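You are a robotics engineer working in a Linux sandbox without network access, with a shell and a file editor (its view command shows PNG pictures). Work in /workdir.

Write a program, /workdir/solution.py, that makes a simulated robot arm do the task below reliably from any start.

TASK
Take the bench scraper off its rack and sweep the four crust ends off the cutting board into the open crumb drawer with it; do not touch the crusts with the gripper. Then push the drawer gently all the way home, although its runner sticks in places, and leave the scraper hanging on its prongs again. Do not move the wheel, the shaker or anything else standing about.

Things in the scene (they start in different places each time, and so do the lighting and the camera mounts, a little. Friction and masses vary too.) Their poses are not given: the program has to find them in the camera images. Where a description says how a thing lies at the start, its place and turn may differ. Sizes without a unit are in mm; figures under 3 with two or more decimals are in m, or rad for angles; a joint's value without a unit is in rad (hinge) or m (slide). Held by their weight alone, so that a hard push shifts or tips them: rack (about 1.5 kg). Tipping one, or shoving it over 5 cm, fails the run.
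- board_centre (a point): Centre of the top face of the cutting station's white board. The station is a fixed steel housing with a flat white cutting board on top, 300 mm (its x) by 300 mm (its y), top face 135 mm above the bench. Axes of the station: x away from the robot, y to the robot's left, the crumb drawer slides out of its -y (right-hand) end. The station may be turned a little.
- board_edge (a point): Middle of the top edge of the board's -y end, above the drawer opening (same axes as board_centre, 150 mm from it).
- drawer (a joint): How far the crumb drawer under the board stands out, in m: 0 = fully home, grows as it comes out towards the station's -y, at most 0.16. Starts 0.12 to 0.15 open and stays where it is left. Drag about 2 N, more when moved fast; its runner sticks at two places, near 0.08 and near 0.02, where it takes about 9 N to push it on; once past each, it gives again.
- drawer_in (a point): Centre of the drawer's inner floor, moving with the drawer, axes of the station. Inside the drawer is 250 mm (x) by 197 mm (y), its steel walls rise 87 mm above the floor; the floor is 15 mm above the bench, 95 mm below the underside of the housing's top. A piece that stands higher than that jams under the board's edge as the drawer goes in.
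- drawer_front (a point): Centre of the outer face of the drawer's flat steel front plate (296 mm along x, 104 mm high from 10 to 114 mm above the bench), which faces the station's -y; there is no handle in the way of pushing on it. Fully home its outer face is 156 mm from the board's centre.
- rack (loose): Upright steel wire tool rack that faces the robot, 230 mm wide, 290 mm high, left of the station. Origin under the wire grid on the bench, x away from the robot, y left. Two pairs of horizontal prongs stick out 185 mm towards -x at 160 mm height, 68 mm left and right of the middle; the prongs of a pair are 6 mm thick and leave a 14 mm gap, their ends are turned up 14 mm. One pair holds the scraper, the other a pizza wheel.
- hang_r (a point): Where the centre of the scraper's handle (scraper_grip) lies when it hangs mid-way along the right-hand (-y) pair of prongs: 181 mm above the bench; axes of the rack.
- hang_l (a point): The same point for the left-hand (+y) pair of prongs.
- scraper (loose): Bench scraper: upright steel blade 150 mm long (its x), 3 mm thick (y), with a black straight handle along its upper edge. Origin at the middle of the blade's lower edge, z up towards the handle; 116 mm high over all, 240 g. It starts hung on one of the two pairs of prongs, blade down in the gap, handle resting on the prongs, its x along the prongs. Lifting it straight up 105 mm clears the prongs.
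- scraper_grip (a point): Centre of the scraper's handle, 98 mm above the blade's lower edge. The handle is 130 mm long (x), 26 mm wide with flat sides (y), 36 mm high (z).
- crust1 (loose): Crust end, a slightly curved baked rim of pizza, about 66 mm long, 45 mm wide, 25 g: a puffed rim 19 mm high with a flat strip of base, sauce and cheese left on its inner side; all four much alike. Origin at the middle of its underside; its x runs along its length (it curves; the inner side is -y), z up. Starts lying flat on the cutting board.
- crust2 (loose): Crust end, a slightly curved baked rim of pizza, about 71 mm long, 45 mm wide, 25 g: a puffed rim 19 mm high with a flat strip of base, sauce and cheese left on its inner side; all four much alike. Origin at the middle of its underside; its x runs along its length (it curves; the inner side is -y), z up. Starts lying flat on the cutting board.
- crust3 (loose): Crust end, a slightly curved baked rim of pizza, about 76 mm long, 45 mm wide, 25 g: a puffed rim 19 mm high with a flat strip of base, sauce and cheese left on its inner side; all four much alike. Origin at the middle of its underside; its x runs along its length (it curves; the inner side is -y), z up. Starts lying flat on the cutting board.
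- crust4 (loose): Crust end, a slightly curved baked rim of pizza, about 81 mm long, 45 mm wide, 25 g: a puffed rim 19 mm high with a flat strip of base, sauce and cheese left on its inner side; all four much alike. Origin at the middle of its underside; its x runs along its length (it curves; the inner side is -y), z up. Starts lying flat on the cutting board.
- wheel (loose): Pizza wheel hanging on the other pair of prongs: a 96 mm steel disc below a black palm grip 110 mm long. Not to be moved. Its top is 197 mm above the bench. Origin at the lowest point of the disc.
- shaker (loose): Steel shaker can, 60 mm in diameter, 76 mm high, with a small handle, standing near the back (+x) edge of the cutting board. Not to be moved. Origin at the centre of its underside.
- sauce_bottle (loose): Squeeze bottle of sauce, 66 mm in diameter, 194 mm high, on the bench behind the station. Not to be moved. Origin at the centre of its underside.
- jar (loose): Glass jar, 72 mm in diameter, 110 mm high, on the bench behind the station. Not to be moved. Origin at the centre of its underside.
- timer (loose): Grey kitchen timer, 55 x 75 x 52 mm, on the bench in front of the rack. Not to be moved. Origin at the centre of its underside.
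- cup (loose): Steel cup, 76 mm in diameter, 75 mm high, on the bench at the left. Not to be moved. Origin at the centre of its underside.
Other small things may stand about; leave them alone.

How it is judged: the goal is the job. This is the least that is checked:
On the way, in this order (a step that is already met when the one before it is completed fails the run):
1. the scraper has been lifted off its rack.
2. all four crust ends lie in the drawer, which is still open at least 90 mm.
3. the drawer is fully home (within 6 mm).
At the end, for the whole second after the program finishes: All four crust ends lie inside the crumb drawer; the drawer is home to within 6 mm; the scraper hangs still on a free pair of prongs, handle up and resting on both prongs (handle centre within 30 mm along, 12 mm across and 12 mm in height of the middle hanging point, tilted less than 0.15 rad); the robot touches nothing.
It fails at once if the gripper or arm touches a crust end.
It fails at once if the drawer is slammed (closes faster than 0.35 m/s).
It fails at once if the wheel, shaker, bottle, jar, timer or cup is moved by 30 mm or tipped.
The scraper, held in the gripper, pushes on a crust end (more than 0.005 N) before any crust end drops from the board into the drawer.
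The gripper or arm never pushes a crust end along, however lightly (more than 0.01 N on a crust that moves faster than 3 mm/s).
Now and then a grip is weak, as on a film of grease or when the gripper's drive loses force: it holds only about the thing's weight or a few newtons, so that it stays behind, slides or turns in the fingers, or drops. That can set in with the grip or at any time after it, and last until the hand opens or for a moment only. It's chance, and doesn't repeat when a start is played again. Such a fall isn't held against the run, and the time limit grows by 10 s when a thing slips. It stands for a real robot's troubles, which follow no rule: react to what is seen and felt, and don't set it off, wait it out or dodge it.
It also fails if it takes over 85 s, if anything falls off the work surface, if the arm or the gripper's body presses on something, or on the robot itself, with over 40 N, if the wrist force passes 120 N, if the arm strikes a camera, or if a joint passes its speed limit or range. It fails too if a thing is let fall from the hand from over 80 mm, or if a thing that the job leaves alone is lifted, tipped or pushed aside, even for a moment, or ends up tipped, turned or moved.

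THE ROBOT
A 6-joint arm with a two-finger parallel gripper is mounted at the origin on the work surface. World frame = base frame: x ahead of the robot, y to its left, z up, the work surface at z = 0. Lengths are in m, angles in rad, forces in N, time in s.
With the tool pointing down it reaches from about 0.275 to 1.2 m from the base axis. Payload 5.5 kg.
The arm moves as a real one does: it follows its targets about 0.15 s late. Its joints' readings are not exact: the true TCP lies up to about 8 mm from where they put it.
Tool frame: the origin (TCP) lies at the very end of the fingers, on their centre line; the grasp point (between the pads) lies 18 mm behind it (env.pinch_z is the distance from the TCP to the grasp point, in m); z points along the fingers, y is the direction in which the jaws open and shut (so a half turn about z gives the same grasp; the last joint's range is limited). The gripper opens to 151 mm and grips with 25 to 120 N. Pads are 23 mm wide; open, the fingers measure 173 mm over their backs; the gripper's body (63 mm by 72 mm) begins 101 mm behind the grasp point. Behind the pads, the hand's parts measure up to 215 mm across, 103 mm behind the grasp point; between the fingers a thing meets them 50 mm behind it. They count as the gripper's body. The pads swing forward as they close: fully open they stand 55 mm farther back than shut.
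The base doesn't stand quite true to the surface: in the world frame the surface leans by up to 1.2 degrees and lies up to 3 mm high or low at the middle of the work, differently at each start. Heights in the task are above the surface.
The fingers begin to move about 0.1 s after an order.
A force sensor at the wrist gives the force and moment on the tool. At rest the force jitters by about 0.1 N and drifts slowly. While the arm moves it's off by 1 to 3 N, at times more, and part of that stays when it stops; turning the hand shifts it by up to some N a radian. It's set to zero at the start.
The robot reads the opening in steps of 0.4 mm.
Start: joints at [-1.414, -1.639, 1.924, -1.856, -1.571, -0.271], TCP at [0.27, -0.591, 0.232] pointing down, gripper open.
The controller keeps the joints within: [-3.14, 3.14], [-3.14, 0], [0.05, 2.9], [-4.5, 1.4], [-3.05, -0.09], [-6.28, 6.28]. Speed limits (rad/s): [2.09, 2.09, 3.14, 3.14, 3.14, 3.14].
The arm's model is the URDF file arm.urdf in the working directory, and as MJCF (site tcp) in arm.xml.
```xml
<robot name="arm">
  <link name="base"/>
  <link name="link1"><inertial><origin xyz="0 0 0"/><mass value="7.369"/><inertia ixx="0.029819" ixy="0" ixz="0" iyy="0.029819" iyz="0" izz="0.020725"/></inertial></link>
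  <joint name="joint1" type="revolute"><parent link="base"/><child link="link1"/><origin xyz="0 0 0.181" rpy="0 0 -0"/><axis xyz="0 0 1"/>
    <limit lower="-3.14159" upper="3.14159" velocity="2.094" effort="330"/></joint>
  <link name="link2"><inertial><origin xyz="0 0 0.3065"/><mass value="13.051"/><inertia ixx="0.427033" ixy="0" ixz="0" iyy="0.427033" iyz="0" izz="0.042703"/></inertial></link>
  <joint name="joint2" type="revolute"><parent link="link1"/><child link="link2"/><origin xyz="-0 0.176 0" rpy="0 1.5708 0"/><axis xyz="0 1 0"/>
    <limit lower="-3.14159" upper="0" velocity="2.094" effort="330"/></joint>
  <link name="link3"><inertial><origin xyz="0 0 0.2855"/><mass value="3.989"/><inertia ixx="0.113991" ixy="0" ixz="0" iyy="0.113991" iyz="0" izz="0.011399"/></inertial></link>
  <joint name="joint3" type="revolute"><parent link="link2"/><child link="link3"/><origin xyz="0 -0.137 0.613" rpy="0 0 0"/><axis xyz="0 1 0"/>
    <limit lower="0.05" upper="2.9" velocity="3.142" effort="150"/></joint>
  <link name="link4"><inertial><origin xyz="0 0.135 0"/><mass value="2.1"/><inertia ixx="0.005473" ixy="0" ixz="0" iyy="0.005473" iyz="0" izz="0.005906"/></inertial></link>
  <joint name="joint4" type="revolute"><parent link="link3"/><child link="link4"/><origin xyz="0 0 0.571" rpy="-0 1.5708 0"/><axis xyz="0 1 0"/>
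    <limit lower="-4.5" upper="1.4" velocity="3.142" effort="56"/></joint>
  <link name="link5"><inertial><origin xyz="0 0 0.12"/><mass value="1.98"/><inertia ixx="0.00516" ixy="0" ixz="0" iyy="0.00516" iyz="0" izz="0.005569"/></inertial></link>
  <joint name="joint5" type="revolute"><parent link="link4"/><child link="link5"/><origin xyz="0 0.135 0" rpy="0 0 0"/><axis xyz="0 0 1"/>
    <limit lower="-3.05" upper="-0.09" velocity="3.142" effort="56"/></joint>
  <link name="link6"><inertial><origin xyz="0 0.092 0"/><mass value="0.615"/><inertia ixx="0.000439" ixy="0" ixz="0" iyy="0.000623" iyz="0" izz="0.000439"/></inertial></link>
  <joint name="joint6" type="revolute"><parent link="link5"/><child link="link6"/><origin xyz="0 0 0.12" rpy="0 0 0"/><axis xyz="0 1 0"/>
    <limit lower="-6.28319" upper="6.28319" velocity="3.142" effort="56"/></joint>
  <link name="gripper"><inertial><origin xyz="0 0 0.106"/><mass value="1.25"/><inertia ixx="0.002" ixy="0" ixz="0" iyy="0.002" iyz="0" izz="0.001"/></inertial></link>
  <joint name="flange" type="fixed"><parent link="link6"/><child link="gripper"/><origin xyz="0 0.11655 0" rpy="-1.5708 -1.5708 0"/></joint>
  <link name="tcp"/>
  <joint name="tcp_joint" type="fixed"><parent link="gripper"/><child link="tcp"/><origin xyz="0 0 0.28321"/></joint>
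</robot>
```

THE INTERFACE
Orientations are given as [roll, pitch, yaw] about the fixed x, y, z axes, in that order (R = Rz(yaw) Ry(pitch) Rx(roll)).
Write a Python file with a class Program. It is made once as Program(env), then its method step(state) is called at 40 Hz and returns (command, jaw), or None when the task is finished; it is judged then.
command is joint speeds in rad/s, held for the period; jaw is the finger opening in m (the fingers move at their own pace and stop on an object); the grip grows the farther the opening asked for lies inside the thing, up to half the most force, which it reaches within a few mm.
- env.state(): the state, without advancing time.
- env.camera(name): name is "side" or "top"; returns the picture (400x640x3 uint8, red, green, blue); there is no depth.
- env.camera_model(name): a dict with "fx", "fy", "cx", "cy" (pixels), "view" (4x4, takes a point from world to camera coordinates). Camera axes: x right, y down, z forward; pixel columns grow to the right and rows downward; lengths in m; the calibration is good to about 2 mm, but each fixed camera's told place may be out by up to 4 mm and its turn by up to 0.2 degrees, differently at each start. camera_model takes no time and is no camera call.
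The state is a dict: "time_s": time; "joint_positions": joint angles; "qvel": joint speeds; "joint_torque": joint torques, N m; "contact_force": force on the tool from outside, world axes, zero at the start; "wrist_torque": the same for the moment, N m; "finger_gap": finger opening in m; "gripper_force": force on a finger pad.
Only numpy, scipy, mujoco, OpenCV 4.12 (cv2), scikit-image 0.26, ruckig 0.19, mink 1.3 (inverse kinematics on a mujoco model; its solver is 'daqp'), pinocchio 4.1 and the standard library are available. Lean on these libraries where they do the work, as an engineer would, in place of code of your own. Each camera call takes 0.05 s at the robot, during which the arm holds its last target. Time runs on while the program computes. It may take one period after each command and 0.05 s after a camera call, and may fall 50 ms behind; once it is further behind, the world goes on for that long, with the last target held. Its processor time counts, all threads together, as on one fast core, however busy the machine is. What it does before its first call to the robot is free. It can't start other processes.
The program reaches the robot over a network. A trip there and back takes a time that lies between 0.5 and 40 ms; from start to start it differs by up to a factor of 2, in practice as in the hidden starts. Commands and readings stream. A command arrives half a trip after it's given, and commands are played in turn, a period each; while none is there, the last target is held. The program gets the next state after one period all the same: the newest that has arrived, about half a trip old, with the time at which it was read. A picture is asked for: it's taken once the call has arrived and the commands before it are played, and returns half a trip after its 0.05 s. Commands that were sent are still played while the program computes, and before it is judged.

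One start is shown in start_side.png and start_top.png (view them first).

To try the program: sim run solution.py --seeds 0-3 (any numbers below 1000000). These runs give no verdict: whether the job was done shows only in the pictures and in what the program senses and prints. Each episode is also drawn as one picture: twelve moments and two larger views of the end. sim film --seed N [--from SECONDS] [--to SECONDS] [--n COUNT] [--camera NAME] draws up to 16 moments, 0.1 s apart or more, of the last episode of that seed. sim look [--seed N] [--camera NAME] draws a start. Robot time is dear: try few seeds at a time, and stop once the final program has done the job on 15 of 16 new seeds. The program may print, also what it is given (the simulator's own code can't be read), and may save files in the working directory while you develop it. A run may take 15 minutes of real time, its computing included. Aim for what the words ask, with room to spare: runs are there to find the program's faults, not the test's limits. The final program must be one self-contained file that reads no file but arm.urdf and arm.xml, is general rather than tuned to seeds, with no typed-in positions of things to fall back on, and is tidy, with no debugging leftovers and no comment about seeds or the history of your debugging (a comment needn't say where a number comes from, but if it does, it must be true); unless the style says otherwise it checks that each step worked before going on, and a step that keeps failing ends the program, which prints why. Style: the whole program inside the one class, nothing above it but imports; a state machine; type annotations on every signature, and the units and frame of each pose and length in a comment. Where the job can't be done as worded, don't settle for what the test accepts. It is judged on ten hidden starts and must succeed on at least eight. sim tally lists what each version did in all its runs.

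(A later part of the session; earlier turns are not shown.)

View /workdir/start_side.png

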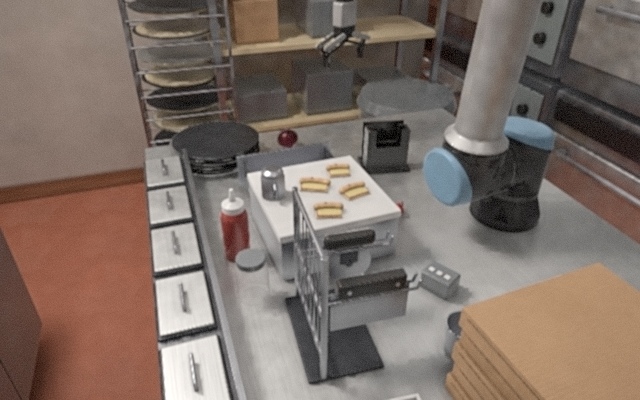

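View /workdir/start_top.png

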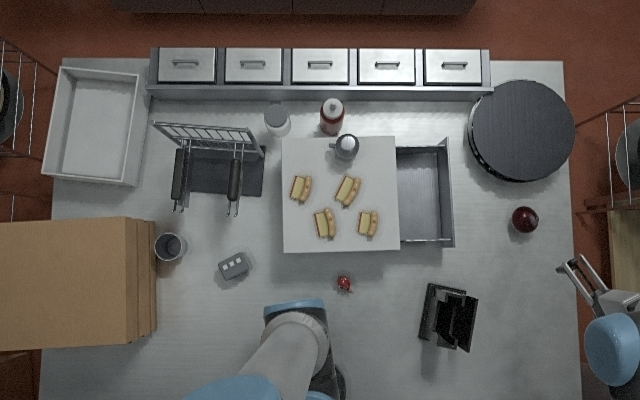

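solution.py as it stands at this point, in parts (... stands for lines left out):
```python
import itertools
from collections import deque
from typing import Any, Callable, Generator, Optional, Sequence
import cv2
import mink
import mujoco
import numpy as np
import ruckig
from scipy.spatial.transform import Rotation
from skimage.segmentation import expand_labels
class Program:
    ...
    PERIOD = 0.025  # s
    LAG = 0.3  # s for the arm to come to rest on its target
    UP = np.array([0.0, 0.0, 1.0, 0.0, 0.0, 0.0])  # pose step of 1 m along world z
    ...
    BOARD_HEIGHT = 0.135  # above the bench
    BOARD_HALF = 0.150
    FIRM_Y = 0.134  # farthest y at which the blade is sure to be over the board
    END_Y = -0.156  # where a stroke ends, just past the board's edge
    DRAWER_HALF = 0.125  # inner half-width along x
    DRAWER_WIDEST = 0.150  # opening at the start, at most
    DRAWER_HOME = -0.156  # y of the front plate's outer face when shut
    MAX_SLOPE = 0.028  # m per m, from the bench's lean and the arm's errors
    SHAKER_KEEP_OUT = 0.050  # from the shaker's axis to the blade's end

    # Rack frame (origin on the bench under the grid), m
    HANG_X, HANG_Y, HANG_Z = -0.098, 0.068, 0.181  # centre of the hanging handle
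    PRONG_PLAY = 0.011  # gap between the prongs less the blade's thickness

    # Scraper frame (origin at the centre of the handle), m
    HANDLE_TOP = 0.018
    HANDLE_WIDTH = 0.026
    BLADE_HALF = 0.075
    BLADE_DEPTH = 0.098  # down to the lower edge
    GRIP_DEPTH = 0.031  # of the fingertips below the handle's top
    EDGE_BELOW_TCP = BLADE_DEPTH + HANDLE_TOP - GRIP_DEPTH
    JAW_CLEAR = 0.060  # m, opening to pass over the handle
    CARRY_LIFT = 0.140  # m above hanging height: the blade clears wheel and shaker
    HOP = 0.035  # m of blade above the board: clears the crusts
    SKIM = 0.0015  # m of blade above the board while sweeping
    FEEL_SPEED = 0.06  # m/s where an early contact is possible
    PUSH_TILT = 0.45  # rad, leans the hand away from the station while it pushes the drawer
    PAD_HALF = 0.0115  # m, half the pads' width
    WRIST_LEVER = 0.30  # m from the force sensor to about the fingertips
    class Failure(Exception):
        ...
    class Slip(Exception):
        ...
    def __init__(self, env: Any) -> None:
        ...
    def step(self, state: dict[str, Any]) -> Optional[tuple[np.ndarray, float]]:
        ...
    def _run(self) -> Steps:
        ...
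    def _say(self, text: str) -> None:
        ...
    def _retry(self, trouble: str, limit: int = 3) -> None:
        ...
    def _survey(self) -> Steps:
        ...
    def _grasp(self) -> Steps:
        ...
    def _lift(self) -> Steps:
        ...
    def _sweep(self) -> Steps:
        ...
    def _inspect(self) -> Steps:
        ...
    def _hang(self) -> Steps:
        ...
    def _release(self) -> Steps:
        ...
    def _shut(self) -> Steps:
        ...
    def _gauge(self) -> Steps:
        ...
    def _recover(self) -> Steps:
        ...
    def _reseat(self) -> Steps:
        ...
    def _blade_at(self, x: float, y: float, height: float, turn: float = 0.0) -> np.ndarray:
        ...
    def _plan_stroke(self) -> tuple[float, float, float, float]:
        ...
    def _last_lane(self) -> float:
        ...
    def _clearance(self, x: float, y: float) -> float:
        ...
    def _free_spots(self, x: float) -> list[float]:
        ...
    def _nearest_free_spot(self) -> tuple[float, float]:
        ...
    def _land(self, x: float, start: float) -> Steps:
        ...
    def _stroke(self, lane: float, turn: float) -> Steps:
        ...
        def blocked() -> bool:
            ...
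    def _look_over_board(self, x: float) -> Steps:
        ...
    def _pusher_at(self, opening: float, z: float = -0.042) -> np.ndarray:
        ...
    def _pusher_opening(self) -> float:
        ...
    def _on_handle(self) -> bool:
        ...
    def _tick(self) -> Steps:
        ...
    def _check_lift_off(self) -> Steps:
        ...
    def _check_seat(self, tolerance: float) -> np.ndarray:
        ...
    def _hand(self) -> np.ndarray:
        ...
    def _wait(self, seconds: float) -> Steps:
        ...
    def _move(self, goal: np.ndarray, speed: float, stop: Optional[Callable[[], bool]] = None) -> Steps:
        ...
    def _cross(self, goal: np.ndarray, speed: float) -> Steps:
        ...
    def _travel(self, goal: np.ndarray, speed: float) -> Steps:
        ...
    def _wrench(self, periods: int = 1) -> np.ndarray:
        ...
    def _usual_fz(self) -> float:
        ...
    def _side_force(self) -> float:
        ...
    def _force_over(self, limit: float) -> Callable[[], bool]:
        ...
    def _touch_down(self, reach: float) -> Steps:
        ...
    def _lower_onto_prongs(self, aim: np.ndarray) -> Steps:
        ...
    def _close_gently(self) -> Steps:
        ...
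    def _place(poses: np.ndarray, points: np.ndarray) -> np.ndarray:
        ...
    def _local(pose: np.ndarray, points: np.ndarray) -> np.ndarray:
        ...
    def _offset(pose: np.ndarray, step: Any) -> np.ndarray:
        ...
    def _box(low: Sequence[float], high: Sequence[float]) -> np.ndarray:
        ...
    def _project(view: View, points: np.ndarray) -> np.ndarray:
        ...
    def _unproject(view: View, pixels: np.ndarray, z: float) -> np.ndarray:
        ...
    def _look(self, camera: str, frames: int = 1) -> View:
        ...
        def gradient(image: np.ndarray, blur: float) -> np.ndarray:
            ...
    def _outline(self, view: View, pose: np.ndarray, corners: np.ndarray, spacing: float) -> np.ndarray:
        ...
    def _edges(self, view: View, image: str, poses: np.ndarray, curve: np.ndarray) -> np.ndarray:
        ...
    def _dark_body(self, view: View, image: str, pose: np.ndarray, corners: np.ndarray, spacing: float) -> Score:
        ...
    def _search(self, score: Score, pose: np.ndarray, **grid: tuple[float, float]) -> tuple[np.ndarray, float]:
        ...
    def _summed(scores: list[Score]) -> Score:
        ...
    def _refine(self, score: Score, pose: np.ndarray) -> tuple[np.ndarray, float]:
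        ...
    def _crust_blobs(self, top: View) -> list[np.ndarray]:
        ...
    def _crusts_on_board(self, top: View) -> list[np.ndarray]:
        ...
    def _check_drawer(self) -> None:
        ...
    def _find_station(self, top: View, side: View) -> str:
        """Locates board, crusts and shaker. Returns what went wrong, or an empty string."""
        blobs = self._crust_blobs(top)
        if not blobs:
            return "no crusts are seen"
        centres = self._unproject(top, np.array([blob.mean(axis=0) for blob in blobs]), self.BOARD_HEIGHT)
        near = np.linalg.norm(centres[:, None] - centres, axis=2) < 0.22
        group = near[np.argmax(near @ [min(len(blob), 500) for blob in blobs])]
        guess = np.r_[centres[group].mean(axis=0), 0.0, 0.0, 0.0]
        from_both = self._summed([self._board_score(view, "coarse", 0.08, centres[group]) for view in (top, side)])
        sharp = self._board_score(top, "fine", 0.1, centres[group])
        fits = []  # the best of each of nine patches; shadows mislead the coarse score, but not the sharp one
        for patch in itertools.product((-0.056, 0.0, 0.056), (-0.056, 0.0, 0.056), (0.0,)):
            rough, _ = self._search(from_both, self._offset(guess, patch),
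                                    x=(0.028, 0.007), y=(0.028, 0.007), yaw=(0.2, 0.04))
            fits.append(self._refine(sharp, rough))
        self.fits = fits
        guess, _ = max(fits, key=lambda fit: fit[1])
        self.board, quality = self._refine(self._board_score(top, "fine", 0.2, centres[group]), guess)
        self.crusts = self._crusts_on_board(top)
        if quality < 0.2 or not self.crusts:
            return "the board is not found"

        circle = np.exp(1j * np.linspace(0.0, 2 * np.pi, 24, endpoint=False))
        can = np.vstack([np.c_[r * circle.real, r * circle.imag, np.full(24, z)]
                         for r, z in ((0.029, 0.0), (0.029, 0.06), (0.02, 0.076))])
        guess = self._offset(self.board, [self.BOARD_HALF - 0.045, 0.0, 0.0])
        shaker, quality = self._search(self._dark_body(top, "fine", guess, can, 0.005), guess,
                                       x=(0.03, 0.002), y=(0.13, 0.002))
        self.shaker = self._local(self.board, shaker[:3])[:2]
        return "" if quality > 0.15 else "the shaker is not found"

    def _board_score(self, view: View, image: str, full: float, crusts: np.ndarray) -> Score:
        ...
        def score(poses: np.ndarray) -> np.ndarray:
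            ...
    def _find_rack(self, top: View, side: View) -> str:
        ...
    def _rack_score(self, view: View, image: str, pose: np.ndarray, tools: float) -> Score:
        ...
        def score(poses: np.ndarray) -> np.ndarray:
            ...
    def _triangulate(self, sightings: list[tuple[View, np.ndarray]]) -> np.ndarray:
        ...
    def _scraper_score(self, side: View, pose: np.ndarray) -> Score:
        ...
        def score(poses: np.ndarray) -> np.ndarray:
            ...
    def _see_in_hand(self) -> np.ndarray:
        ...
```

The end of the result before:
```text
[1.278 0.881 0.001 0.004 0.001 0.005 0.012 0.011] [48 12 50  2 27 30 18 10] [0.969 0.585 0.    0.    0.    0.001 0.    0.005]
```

```bash
cd /workdir; python - <<'E'
import re
s=open('solution.py').read()
s=re.sub(r" +self\.(q \+=|fits =|yaws =).*\n","",s)
s=s.replace("[self.BOARD_HALF - 0.045, 0.0, 0.0])","[self.BOARD_HALF - 0.060, 0.0, 0.0])  # the back of the board").replace("x=(0.03, 0.002), y=(0.13, 0.002)","x=(0.028, 0.002), y=(0.13, 0.002)").replace("SHAKER_KEEP_OUT = 0.050","SHAKER_KEEP_OUT = 0.053")
open('solution.py','w').write(s)
E
awk 'length>120' solution.py; sed -n '/def _find_station/,/def _triangulate/p' solution.py; md5sum solution.py; sim run solution.py --seeds 300-307 | grep -v -E ' s  (survey|grasp|lift|inspect|hang|release|shut|gauge)$|printed'
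```

```text
    def _find_station(self, top: View, side: View) -> str:
        """Locates board, crusts and shaker. Returns what went wrong, or an empty string."""
        blobs = self._crust_blobs(top)
        if not blobs:
            return "no crusts are seen"
        centres = self._unproject(top, np.array([blob.mean(axis=0) for blob in blobs]), self.BOARD_HEIGHT)
        near = np.linalg.norm(centres[:, None] - centres, axis=2) < 0.22
        group = near[np.argmax(near @ [min(len(blob), 500) for blob in blobs])]
        guess = np.r_[centres[group].mean(axis=0), 0.0, 0.0, 0.0]
        from_both = self._summed([self._board_score(view, "coarse", 0.08, centres[group]) for view in (top, side)])
        sharp = self._board_score(top, "fine", 0.1, centres[group])
        fits = []  # the best of each of nine patches; shadows mislead the coarse score, but not the sharp one
        for patch in itertools.product((-0.056, 0.0, 0.056), (-0.056, 0.0, 0.056), (0.0,)):
            rough, _ = self._search(from_both, self._offset(guess, patch),
                                    x=(0.028, 0.007), y=(0.028, 0.007), yaw=(0.2, 0.04))
            fits.append(self._refine(sharp, rough))
        guess, _ = max(fits, key=lambda fit: fit[1])
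        self.board, quality = self._refine(self._board_score(top, "fine", 0.2, centres[group]), guess)
        self.crusts = self._crusts_on_board(top)
        if quality < 0.2 or not self.crusts:
            return "the board is not found"

        circle = np.exp(1j * np.linspace(0.0, 2 * np.pi, 24, endpoint=False))
        can = np.vstack([np.c_[r * circle.real, r * circle.imag, np.full(24, z)]
                         for r, z in ((0.029, 0.0), (0.029, 0.06), (0.02, 0.076))])
        guess = self._offset(self.board, [self.BOARD_HALF - 0.060, 0.0, 0.0])  # the back of the board
        shaker, quality = self._search(self._dark_body(top, "fine", guess, can, 0.005), guess,
                                       x=(0.028, 0.002), y=(0.13, 0.002))
        self.shaker = self._local(self.board, shaker[:3])[:2]
        return "" if quality > 0.15 else "the shaker is not found"

    def _board_score(self, view: View, image: str, full: float, crusts: np.ndarray) -> Score:
        """Score for board poses that hold the crusts (world points): four straight edges, yellower inside.

        An edge counts fully from a step in log brightness of about `full`.
        """
        corners = self.BOARD_HALF * np.array([[1, 1, 0], [1, -1, 0], [-1, -1, 0], [-1, 1, 0], [1, 1, 0]])
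        rim = np.vstack([np.linspace(a, b, 23)[1:-1] for a, b in zip(corners[:-1], corners[1:])])

        def score(poses: np.ndarray) -> np.ndarray:
            # An edge may be lighter or darker than the bench, but stays so over a third of a side.
            contrast = np.tanh(self._edges(view, image, poses, rim) / full).reshape(len(poses), 12, -1)
            tint = -np.tanh(self._edges(view, "tint", poses, rim) / 0.03).mean(axis=1)
            on_board = (crusts - poses[:, None, :3]) @ Rotation.from_euler("xyz", poses[:, 3:]).as_matrix()
            holds_crusts = np.abs(on_board).max(axis=(1, 2)) < self.BOARD_HALF - 0.015
            return holds_crusts * (0.75 * np.abs(contrast.mean(axis=2)).mean(axis=1) + 0.25 * tint)

        return score

    def _find_rack(self, top: View, side: View) -> str:
        """Locates the rack and the scraper on it. Returns what went wrong, or an empty string."""
        guess = np.r_[self.board[0] + 0.12, self.board[1] + 0.38, np.zeros(4)]  # the space left of the station
        from_both = self._summed([self._rack_score(view, "coarse", guess, 0.4) for view in (top, side)])
        guess, _ = self._search(from_both, guess, x=(0.1, 0.008), y=(0.13, 0.008), yaw=(0.25, 0.05))
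        guess, _ = self._search(from_both, guess, x=(0.012, 0.003), y=(0.012, 0.003), yaw=(0.06, 0.02))
        # The plate's straight edges give the turn best; the handles help to fix the place.
        yaws = [self._refine(self._rack_score(view, "fine", guess, 0.0), guess)[0][5] for view in (top, side)]
        guess[5] = (2 * yaws[0] + yaws[1]) / 3
        (in_top, top_quality), (in_side, side_quality) = (
            self._search(self._rack_score(view, "fine", guess, 0.3), guess, x=(0.009, 0.001), y=(0.009, 0.001))
            for view in (top, side))
        if min(top_quality, side_quality) < 0.2:
            return "the rack is not found"

        # The wheel is told from the scraper by the black fork below its grip.
        fork = self._box((-0.019, -0.004, -0.062), (0.019, 0.004, -0.036))
        fits = []  # per pair of prongs: scraper's lead over the wheel, scraper's score, its pose, the hanging point
        for sign in (-1, 1):
            hang = [self.HANG_X, sign * self.HANG_Y, self.HANG_Z]
            guess = self._offset(in_side, hang)
            _, wheel = self._search(self._dark_body(side, "fine", guess, fork, 0.003), guess,
                                    x=(0.014, 0.002), z=(0.008, 0.002))
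            seen, quality = self._search(self._scraper_score(side, guess), guess, x=(0.02, 0.001), z=(0.008, 0.001))
            fits.append((quality - wheel, quality, seen, hang))
        if abs(fits[0][0] - fits[1][0]) < 0.15:
            return "the scraper cannot be told from the wheel"
        _, quality, seen, hang = fits[int(fits[1][0] > fits[0][0])]
        in_top, in_side = self._offset(in_top, hang), self._offset(in_side, hang)
        if quality < 0.25:
            return "the scraper is not found"
        self.hang_score, self.along = quality, self._local(in_side, seen[:3])[0]
        self.hang = np.r_[in_side[:2], seen[2], in_side[3:]]
        self.grip = self._triangulate([(top, in_top), (side, in_side)]) + (self.HANDLE_TOP - self.GRIP_DEPTH) * self.UP
        return ""

    def _rack_score(self, view: View, image: str, pose: np.ndarray, tools: float) -> Score:
        """Score for poses of the rack near `pose`: its dark foot plate and, by the share `tools`, both handles."""
        foot = self._outline(view, pose, self._box((-0.120, -0.115, 0.0), (0.030, 0.115, 0.006)), 0.010)
        from_left = np.linalg.inv(view["view"])[1, 3] > pose[1]
        in_sight = from_left | (foot[:, 1] < 0.07)  # from the right, the left-hand tool hides the plate's left end
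        handle = self._box((-0.057, -0.011, -0.015), (0.057, 0.011, 0.015))
        handles = [self._dark_body(view, image, pose, handle + [self.HANG_X, y, self.HANG_Z], 0.012)
                   for y in (-self.HANG_Y, self.HANG_Y)]

        def score(poses: np.ndarray) -> np.ndarray:
            plate = np.tanh(self._edges(view, image, poses, foot)[:, in_sight] / 0.25).mean(axis=1)
            return (1 - tools) * plate + tools * (handles[0](poses) + handles[1](poses)) / 2

        return score

    def _triangulate(self, sightings: list[tuple[View, np.ndarray]]) -> np.ndarray:
1d96616b2273b06122a71cbb16f19a0e  solution.py
seed 300: ran (56.88 s, 0.85 s of it while the program computed)
  peaks (forces smoothed over 0.04 s; joint_speed as a share of its limit): {'wrist_N': 28.1, 'joint_speed': 0.72}
     12.0 s  sweep
     24.8 s  sweep
     55.0 s  the drawer is 0.4 mm from home
     55.6 s  done
seed 301: ran (57.29 s, 0.88 s of it while the program computed)
  peaks (forces smoothed over 0.04 s; joint_speed as a share of its limit): {'wrist_N': 27.41, 'joint_speed': 0.71}
     12.2 s  sweep
     24.9 s  sweep
     55.4 s  the drawer is 0.4 mm from home
     56.0 s  done
seed 302: ran (56.71 s, 0.94 s of it while the program computed)
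  peaks (forces smoothed over 0.04 s; joint_speed as a share of its limit): {'wrist_N': 25.0, 'joint_speed': 0.68}
     11.5 s  sweep
     23.9 s  sweep
     54.8 s  the drawer is 0.4 mm from home
     55.4 s  done
seed 303: ran (55.84 s, 0.72 s of it while the program computed)
  peaks (forces smoothed over 0.04 s; joint_speed as a share of its limit): {'wrist_N': 27.24, 'joint_speed': 0.68}
     11.8 s  sweep
     24.2 s  sweep
     53.9 s  the drawer is 0.1 mm from home
     54.5 s  done
seed 304: ran (55.35 s, 0.74 s of it while the program computed)
  peaks (forces smoothed over 0.04 s; joint_speed as a share of its limit): {'wrist_N': 25.61, 'joint_speed': 0.71}
     12.0 s  sweep
     24.1 s  sweep
     53.4 s  the drawer is 0.7 mm from home
     54.0 s  done
seed 305: ran (57.57 s, 0.77 s of it while the program computed)
  peaks (forces smoothed over 0.04 s; joint_speed as a share of its limit): {'wrist_N': 26.32, 'joint_speed': 0.74}
     11.8 s  sweep
     24.5 s  sweep
     55.6 s  the drawer is 0.9 mm from home
     56.3 s  done
seed 306: ran (55.72 s, 1.07 s of it while the program computed)
  peaks (forces smoothed over 0.04 s; joint_speed as a share of its limit): {'wrist_N': 24.69, 'joint_speed': 0.68}
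     11.8 s  sweep
     24.1 s  sweep
     53.8 s  the drawer is 0.9 mm from home
     54.4 s  done
seed 307: ran (56.39 s, 0.69 s of it while the program computed)
  peaks (forces smoothed over 0.04 s; joint_speed as a share of its limit): {'wrist_N': 26.91, 'joint_speed': 0.67}
     11.3 s  sweep
     23.6 s  sweep
     54.5 s  the drawer is 0.8 mm from home
     55.1 s  done
seed 300 drawn, picture: /workdir/pics/film_101_300.png
seed 301 drawn, picture: /workdir/pics/film_101_301.png
seed 302 drawn, picture: /workdir/pics/film_101_302.png
seed 303 drawn, picture: /workdir/pics/film_101_303.png
seed 304 drawn, picture: /workdir/pics/film_101_304.png
seed 305 drawn, picture: /workdir/pics/film_101_305.png
seed 306 drawn, picture: /workdir/pics/film_101_306.png
seed 307 drawn, picture: /workdir/pics/film_101_307.png
8 run
```

```bash
cd /workdir; sim run solution.py --seeds 308-315 | grep -v -E ' s  (survey|grasp|lift|inspect|release|shut|gauge)$|printed'; sim film --seed 300 --from 37.5 --to 38 --n 1 --camera top; python -c "
import cv2,glob;print(cv2.imread(sorted(glob.glob('pics/part_*_300.png'))[-1]).shape)"
```

```text
seed 308: ran (56.72 s, 1.12 s of it while the program computed)
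  peaks (forces smoothed over 0.04 s; joint_speed as a share of its limit): {'wrist_N': 28.42, 'joint_speed': 0.73}
     12.2 s  sweep
     25.1 s  sweep
     38.1 s  hang
     54.8 s  the drawer is 0.2 mm from home
     55.4 s  done
seed 309: ran (57.98 s, 0.7 s of it while the program computed)
  peaks (forces smoothed over 0.04 s; joint_speed as a share of its limit): {'wrist_N': 24.35, 'joint_speed': 0.72}
     11.5 s  sweep
     24.4 s  sweep
     39.1 s  hang
     56.1 s  the drawer is 0.8 mm from home
     56.7 s  done
seed 310: ran (56.78 s, 0.82 s of it while the program computed)
  peaks (forces smoothed over 0.04 s; joint_speed as a share of its limit): {'wrist_N': 26.96, 'joint_speed': 0.68}
     11.6 s  sweep
     24.1 s  sweep
     38.4 s  hang
     54.8 s  the drawer is 0.3 mm from home
     55.5 s  done
seed 311: ran (55.08 s, 0.62 s of it while the program computed)
  peaks (forces smoothed over 0.04 s; joint_speed as a share of its limit): {'wrist_N': 27.53, 'joint_speed': 0.7}
     11.5 s  sweep
     23.7 s  sweep
     36.7 s  hang
     53.1 s  the drawer is 0.0 mm from home
     53.8 s  done
seed 312: ran (56.21 s, 0.91 s of it while the program computed)
  peaks (forces smoothed over 0.04 s; joint_speed as a share of its limit): {'wrist_N': 25.78, 'joint_speed': 0.67}
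     12.2 s  sweep
     24.6 s  sweep
     37.6 s  hang
     54.3 s  the drawer is 0.3 mm from home
     54.9 s  done
seed 313: ran (58.06 s, 0.89 s of it while the program computed)
  peaks (forces smoothed over 0.04 s; joint_speed as a share of its limit): {'wrist_N': 27.47, 'joint_speed': 0.72}
     12.2 s  sweep
     25.1 s  sweep
     39.4 s  hang
     56.1 s  the drawer is 0.1 mm from home
     56.8 s  done
seed 314: ran (56.39 s, 0.73 s of it while the program computed)
  peaks (forces smoothed over 0.04 s; joint_speed as a share of its limit): {'wrist_N': 26.73, 'joint_speed': 0.73}
     11.8 s  sweep
     24.9 s  sweep
     37.9 s  hang
     54.5 s  the drawer is 0.4 mm from home
     55.1 s  done
seed 315: ran (56.68 s, 0.98 s of it while the program computed)
  peaks (forces smoothed over 0.04 s; joint_speed as a share of its limit): {'wrist_N': 26.79, 'joint_speed': 0.72}
     11.6 s  sweep
     24.5 s  sweep
     37.9 s  hang
     54.8 s  the drawer is 0.5 mm from home
     55.4 s  done
seed 308 drawn, picture: /workdir/pics/film_109_308.png
seed 309 drawn, picture: /workdir/pics/film_109_309.png
seed 310 drawn, picture: /workdir/pics/film_109_310.png
seed 311 drawn, picture: /workdir/pics/film_109_311.png
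seed 312 drawn, picture: /workdir/pics/film_109_312.png
seed 313 drawn, picture: /workdir/pics/film_109_313.png
seed 314 drawn, picture: /workdir/pics/film_109_314.png
seed 315 drawn, picture: /workdir/pics/film_109_315.png
8 run
picture: /workdir/pics/part_1_300.png
(450, 1200, 3)
```

```bash
cd /workdir; for s in $(seq 300 315); do sim film --seed $s --from 40 --to 41 --n 1 --camera top >/dev/null; done; python - <<'E'
import cv2,glob,os,numpy as np
A=[];B=[]
for s in range(300,316):
    p=cv2.imread(max(glob.glob(f'pics/part_*_{s}.png'),key=os.path.getmtime)); f=cv2.imread(glob.glob(f'pics/film_*_{s}.png')[0])
    if s==300: cv2.imwrite('pics/c.png',p)
    a=p[120:320,240:490]; a=np.clip(a*(140/a.mean()),0,255).astype(np.uint8); A.append(cv2.resize(a,None,fx=1.9,fy=1.9,interpolation=cv2.INTER_CUBIC))
    B.append(np.vstack([f[790:1020,60:560],f[830:1090,680:1180]]))
g=lambda l,n:np.vstack([np.hstack(l[i:i+n]) for i in range(0,len(l),n)])
cv2.imwrite('pics/a.png',g(A,4)); cv2.imwrite('pics/b.png',g(B,4))
E
sim tally | tail -30
```

View /workdir/pics/a.png

View /workdir/pics/b.png

```text
versions 1-3: 65 runs
version 4, dev/logged.py: 4 runs, on seeds 1-4; peak wrist force 28 N, highest fall 74 mm, largest shift of a thing to be left alone 0 mm
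version 5, dev/logged.py: 8 runs, on seeds 5-12; peak wrist force 29 N, highest fall 77 mm, largest shift of a thing to be left alone 1 mm
version 6, dev/logged.py: 1 runs, on seeds 7; peak wrist force 82 N, highest fall 0 mm, largest shift of a thing to be left alone 8 mm
version 7, dev/logged.py: 1 runs, on seeds 10; peak wrist force 28 N, highest fall 78 mm, largest shift of a thing to be left alone 0 mm
version 8, dev/logged.py: 1 runs, on seeds 13; peak wrist force 26 N, highest fall 67 mm, largest shift of a thing to be left alone 0 mm
version 9, dev/logged.py: 1 runs, on seeds 14; peak wrist force 28 N, highest fall 70 mm, largest shift of a thing to be left alone 1 mm
version 10, dev/logged.py: 1 runs, on seeds 7; peak wrist force 29 N, highest fall 74 mm, largest shift of a thing to be left alone 1 mm
version 11, dev/logged.py: 1 runs, on seeds 15; peak wrist force 17 N, highest fall 65 mm, largest shift of a thing to be left alone 1 mm
version 12, dev/logged.py: 1 runs, on seeds 15; peak wrist force 25 N, highest fall 70 mm, largest shift of a thing to be left alone 1 mm
version 13, dev/logged.py: 1 runs, on seeds 0; peak wrist force 26 N, highest fall 71 mm, largest shift of a thing to be left alone 0 mm
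version 14, solution.py: 8 runs, on seeds 100-107; peak wrist force 29 N, highest fall 78 mm, largest shift of a thing to be left alone 4 mm
version 15, solution.py as it stands: 16 runs, on seeds 300-315; peak wrist force 28 N, highest fall 81 mm, largest shift of a thing to be left alone 1 mm
```

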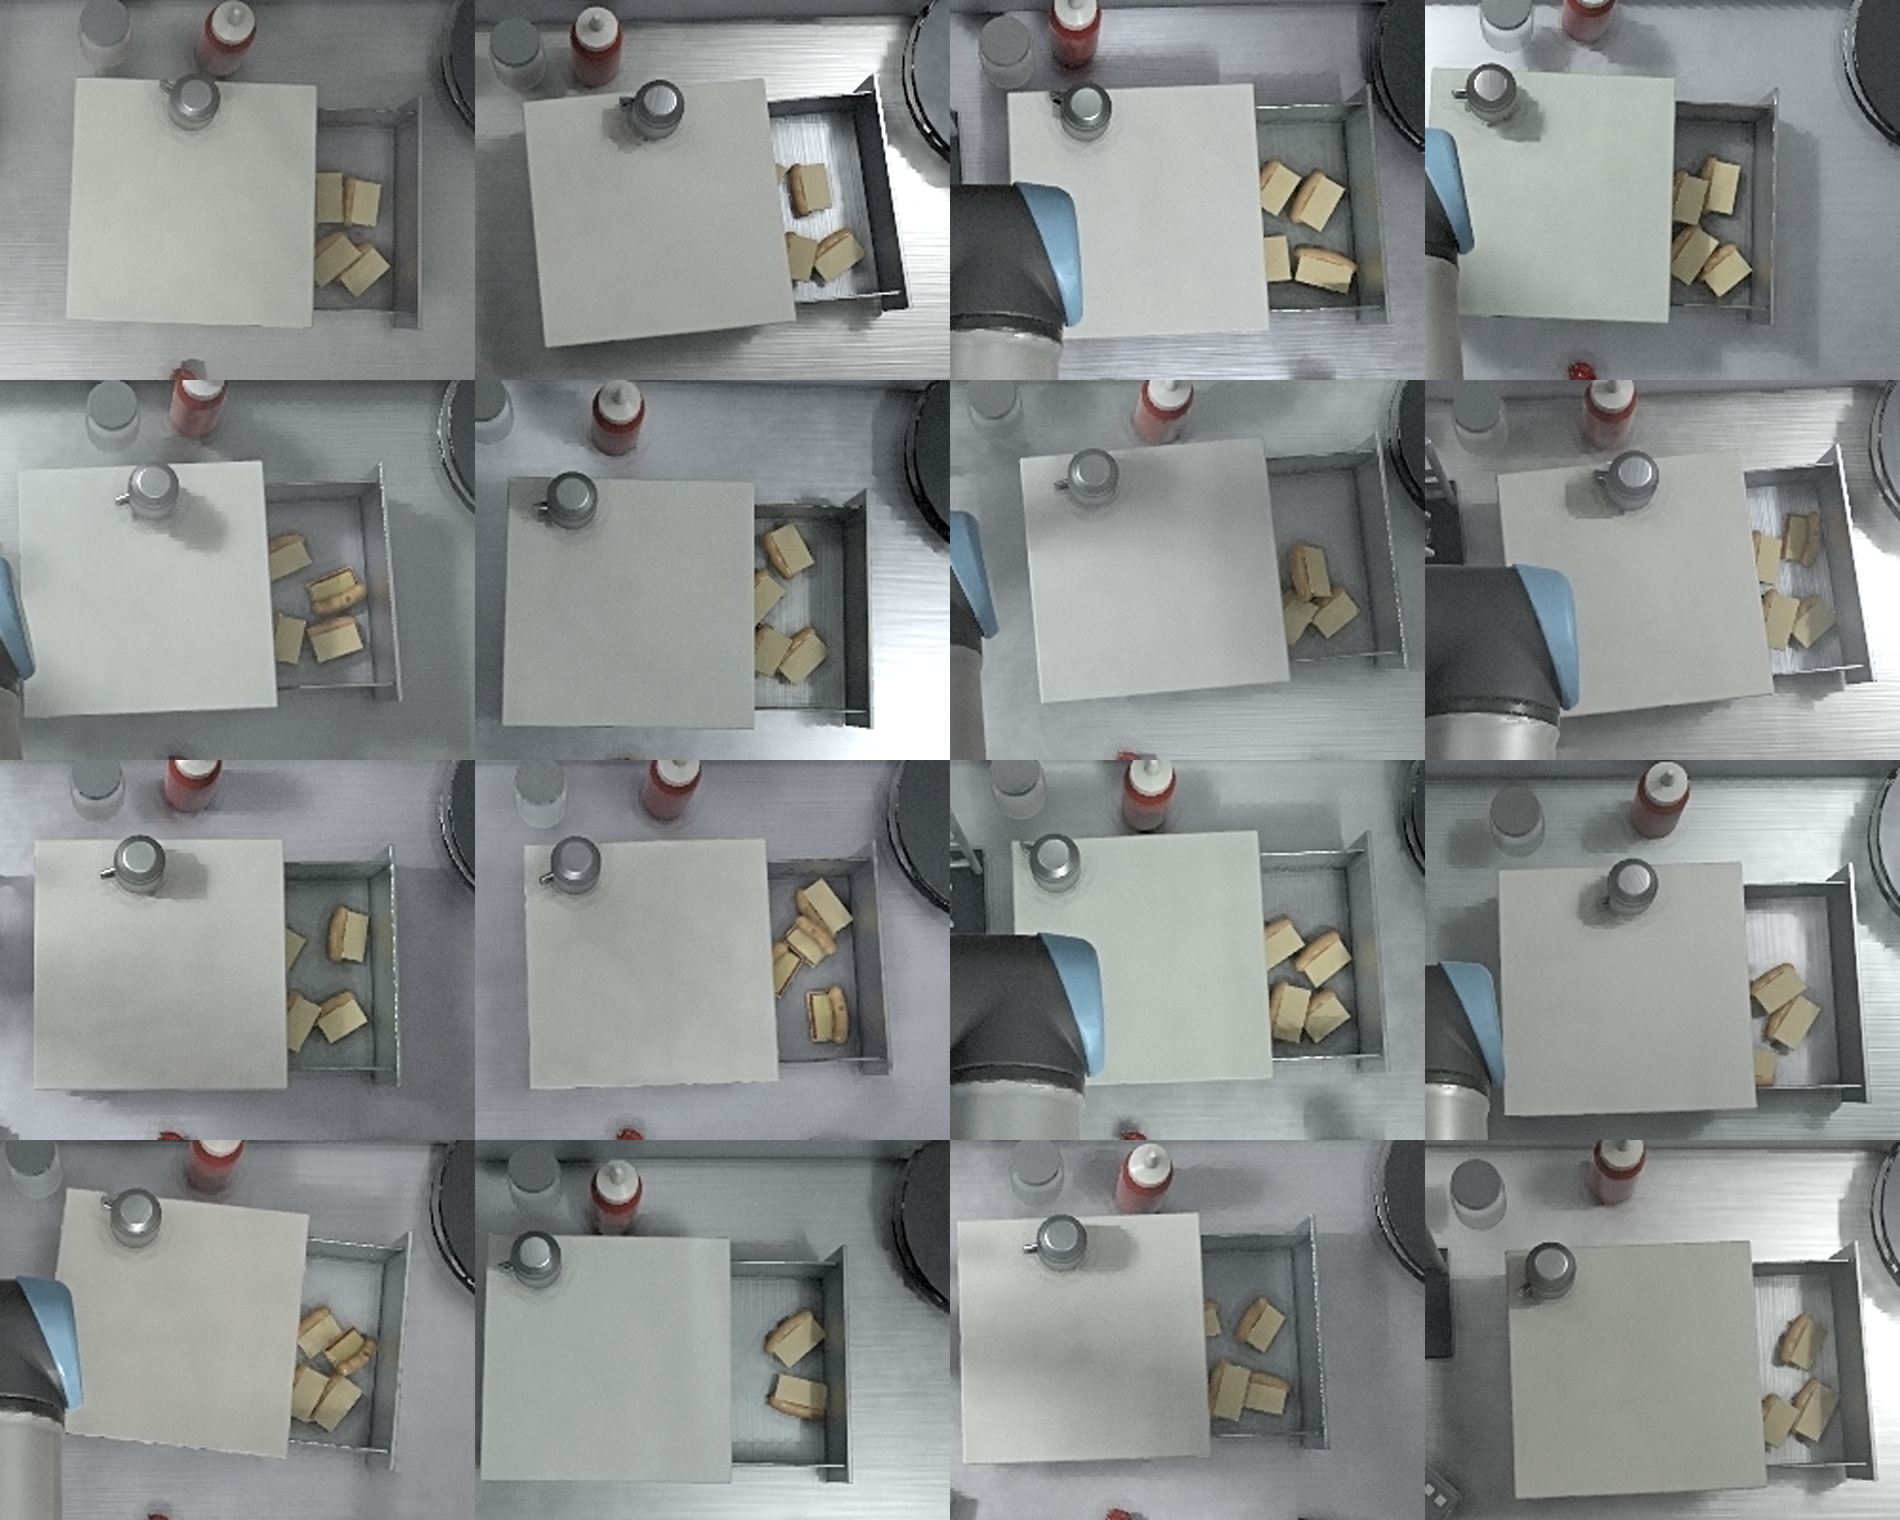

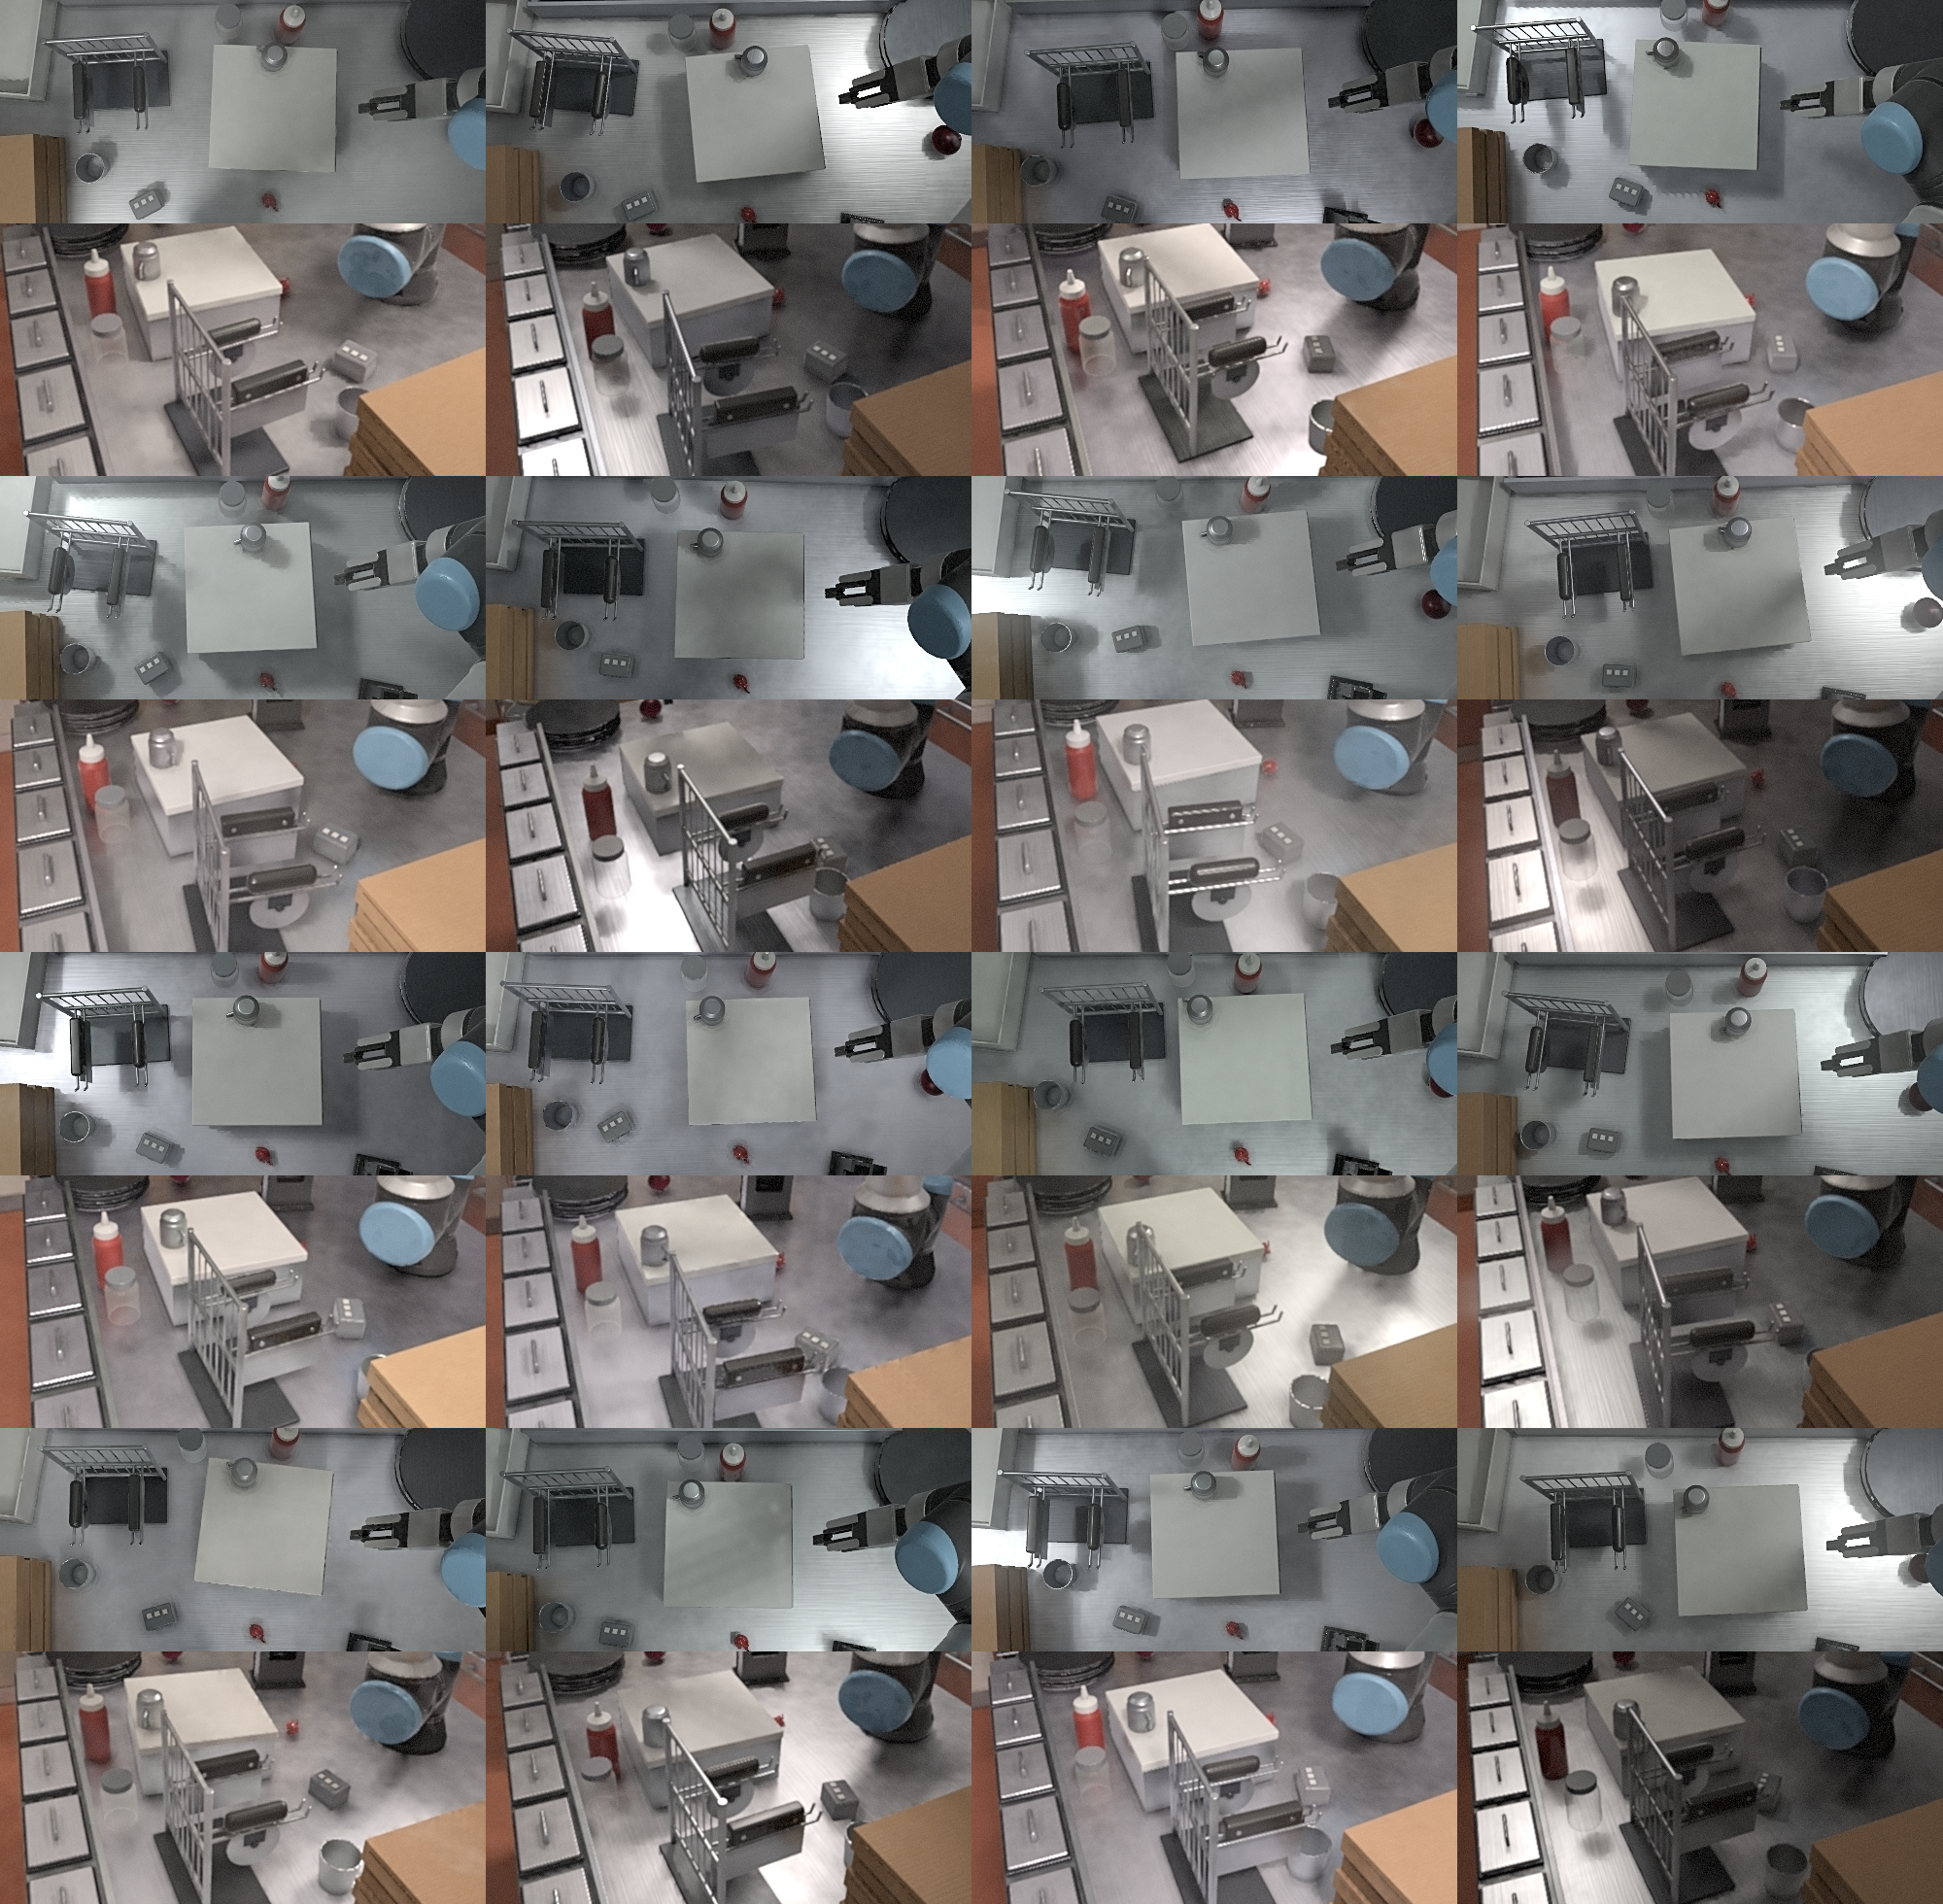

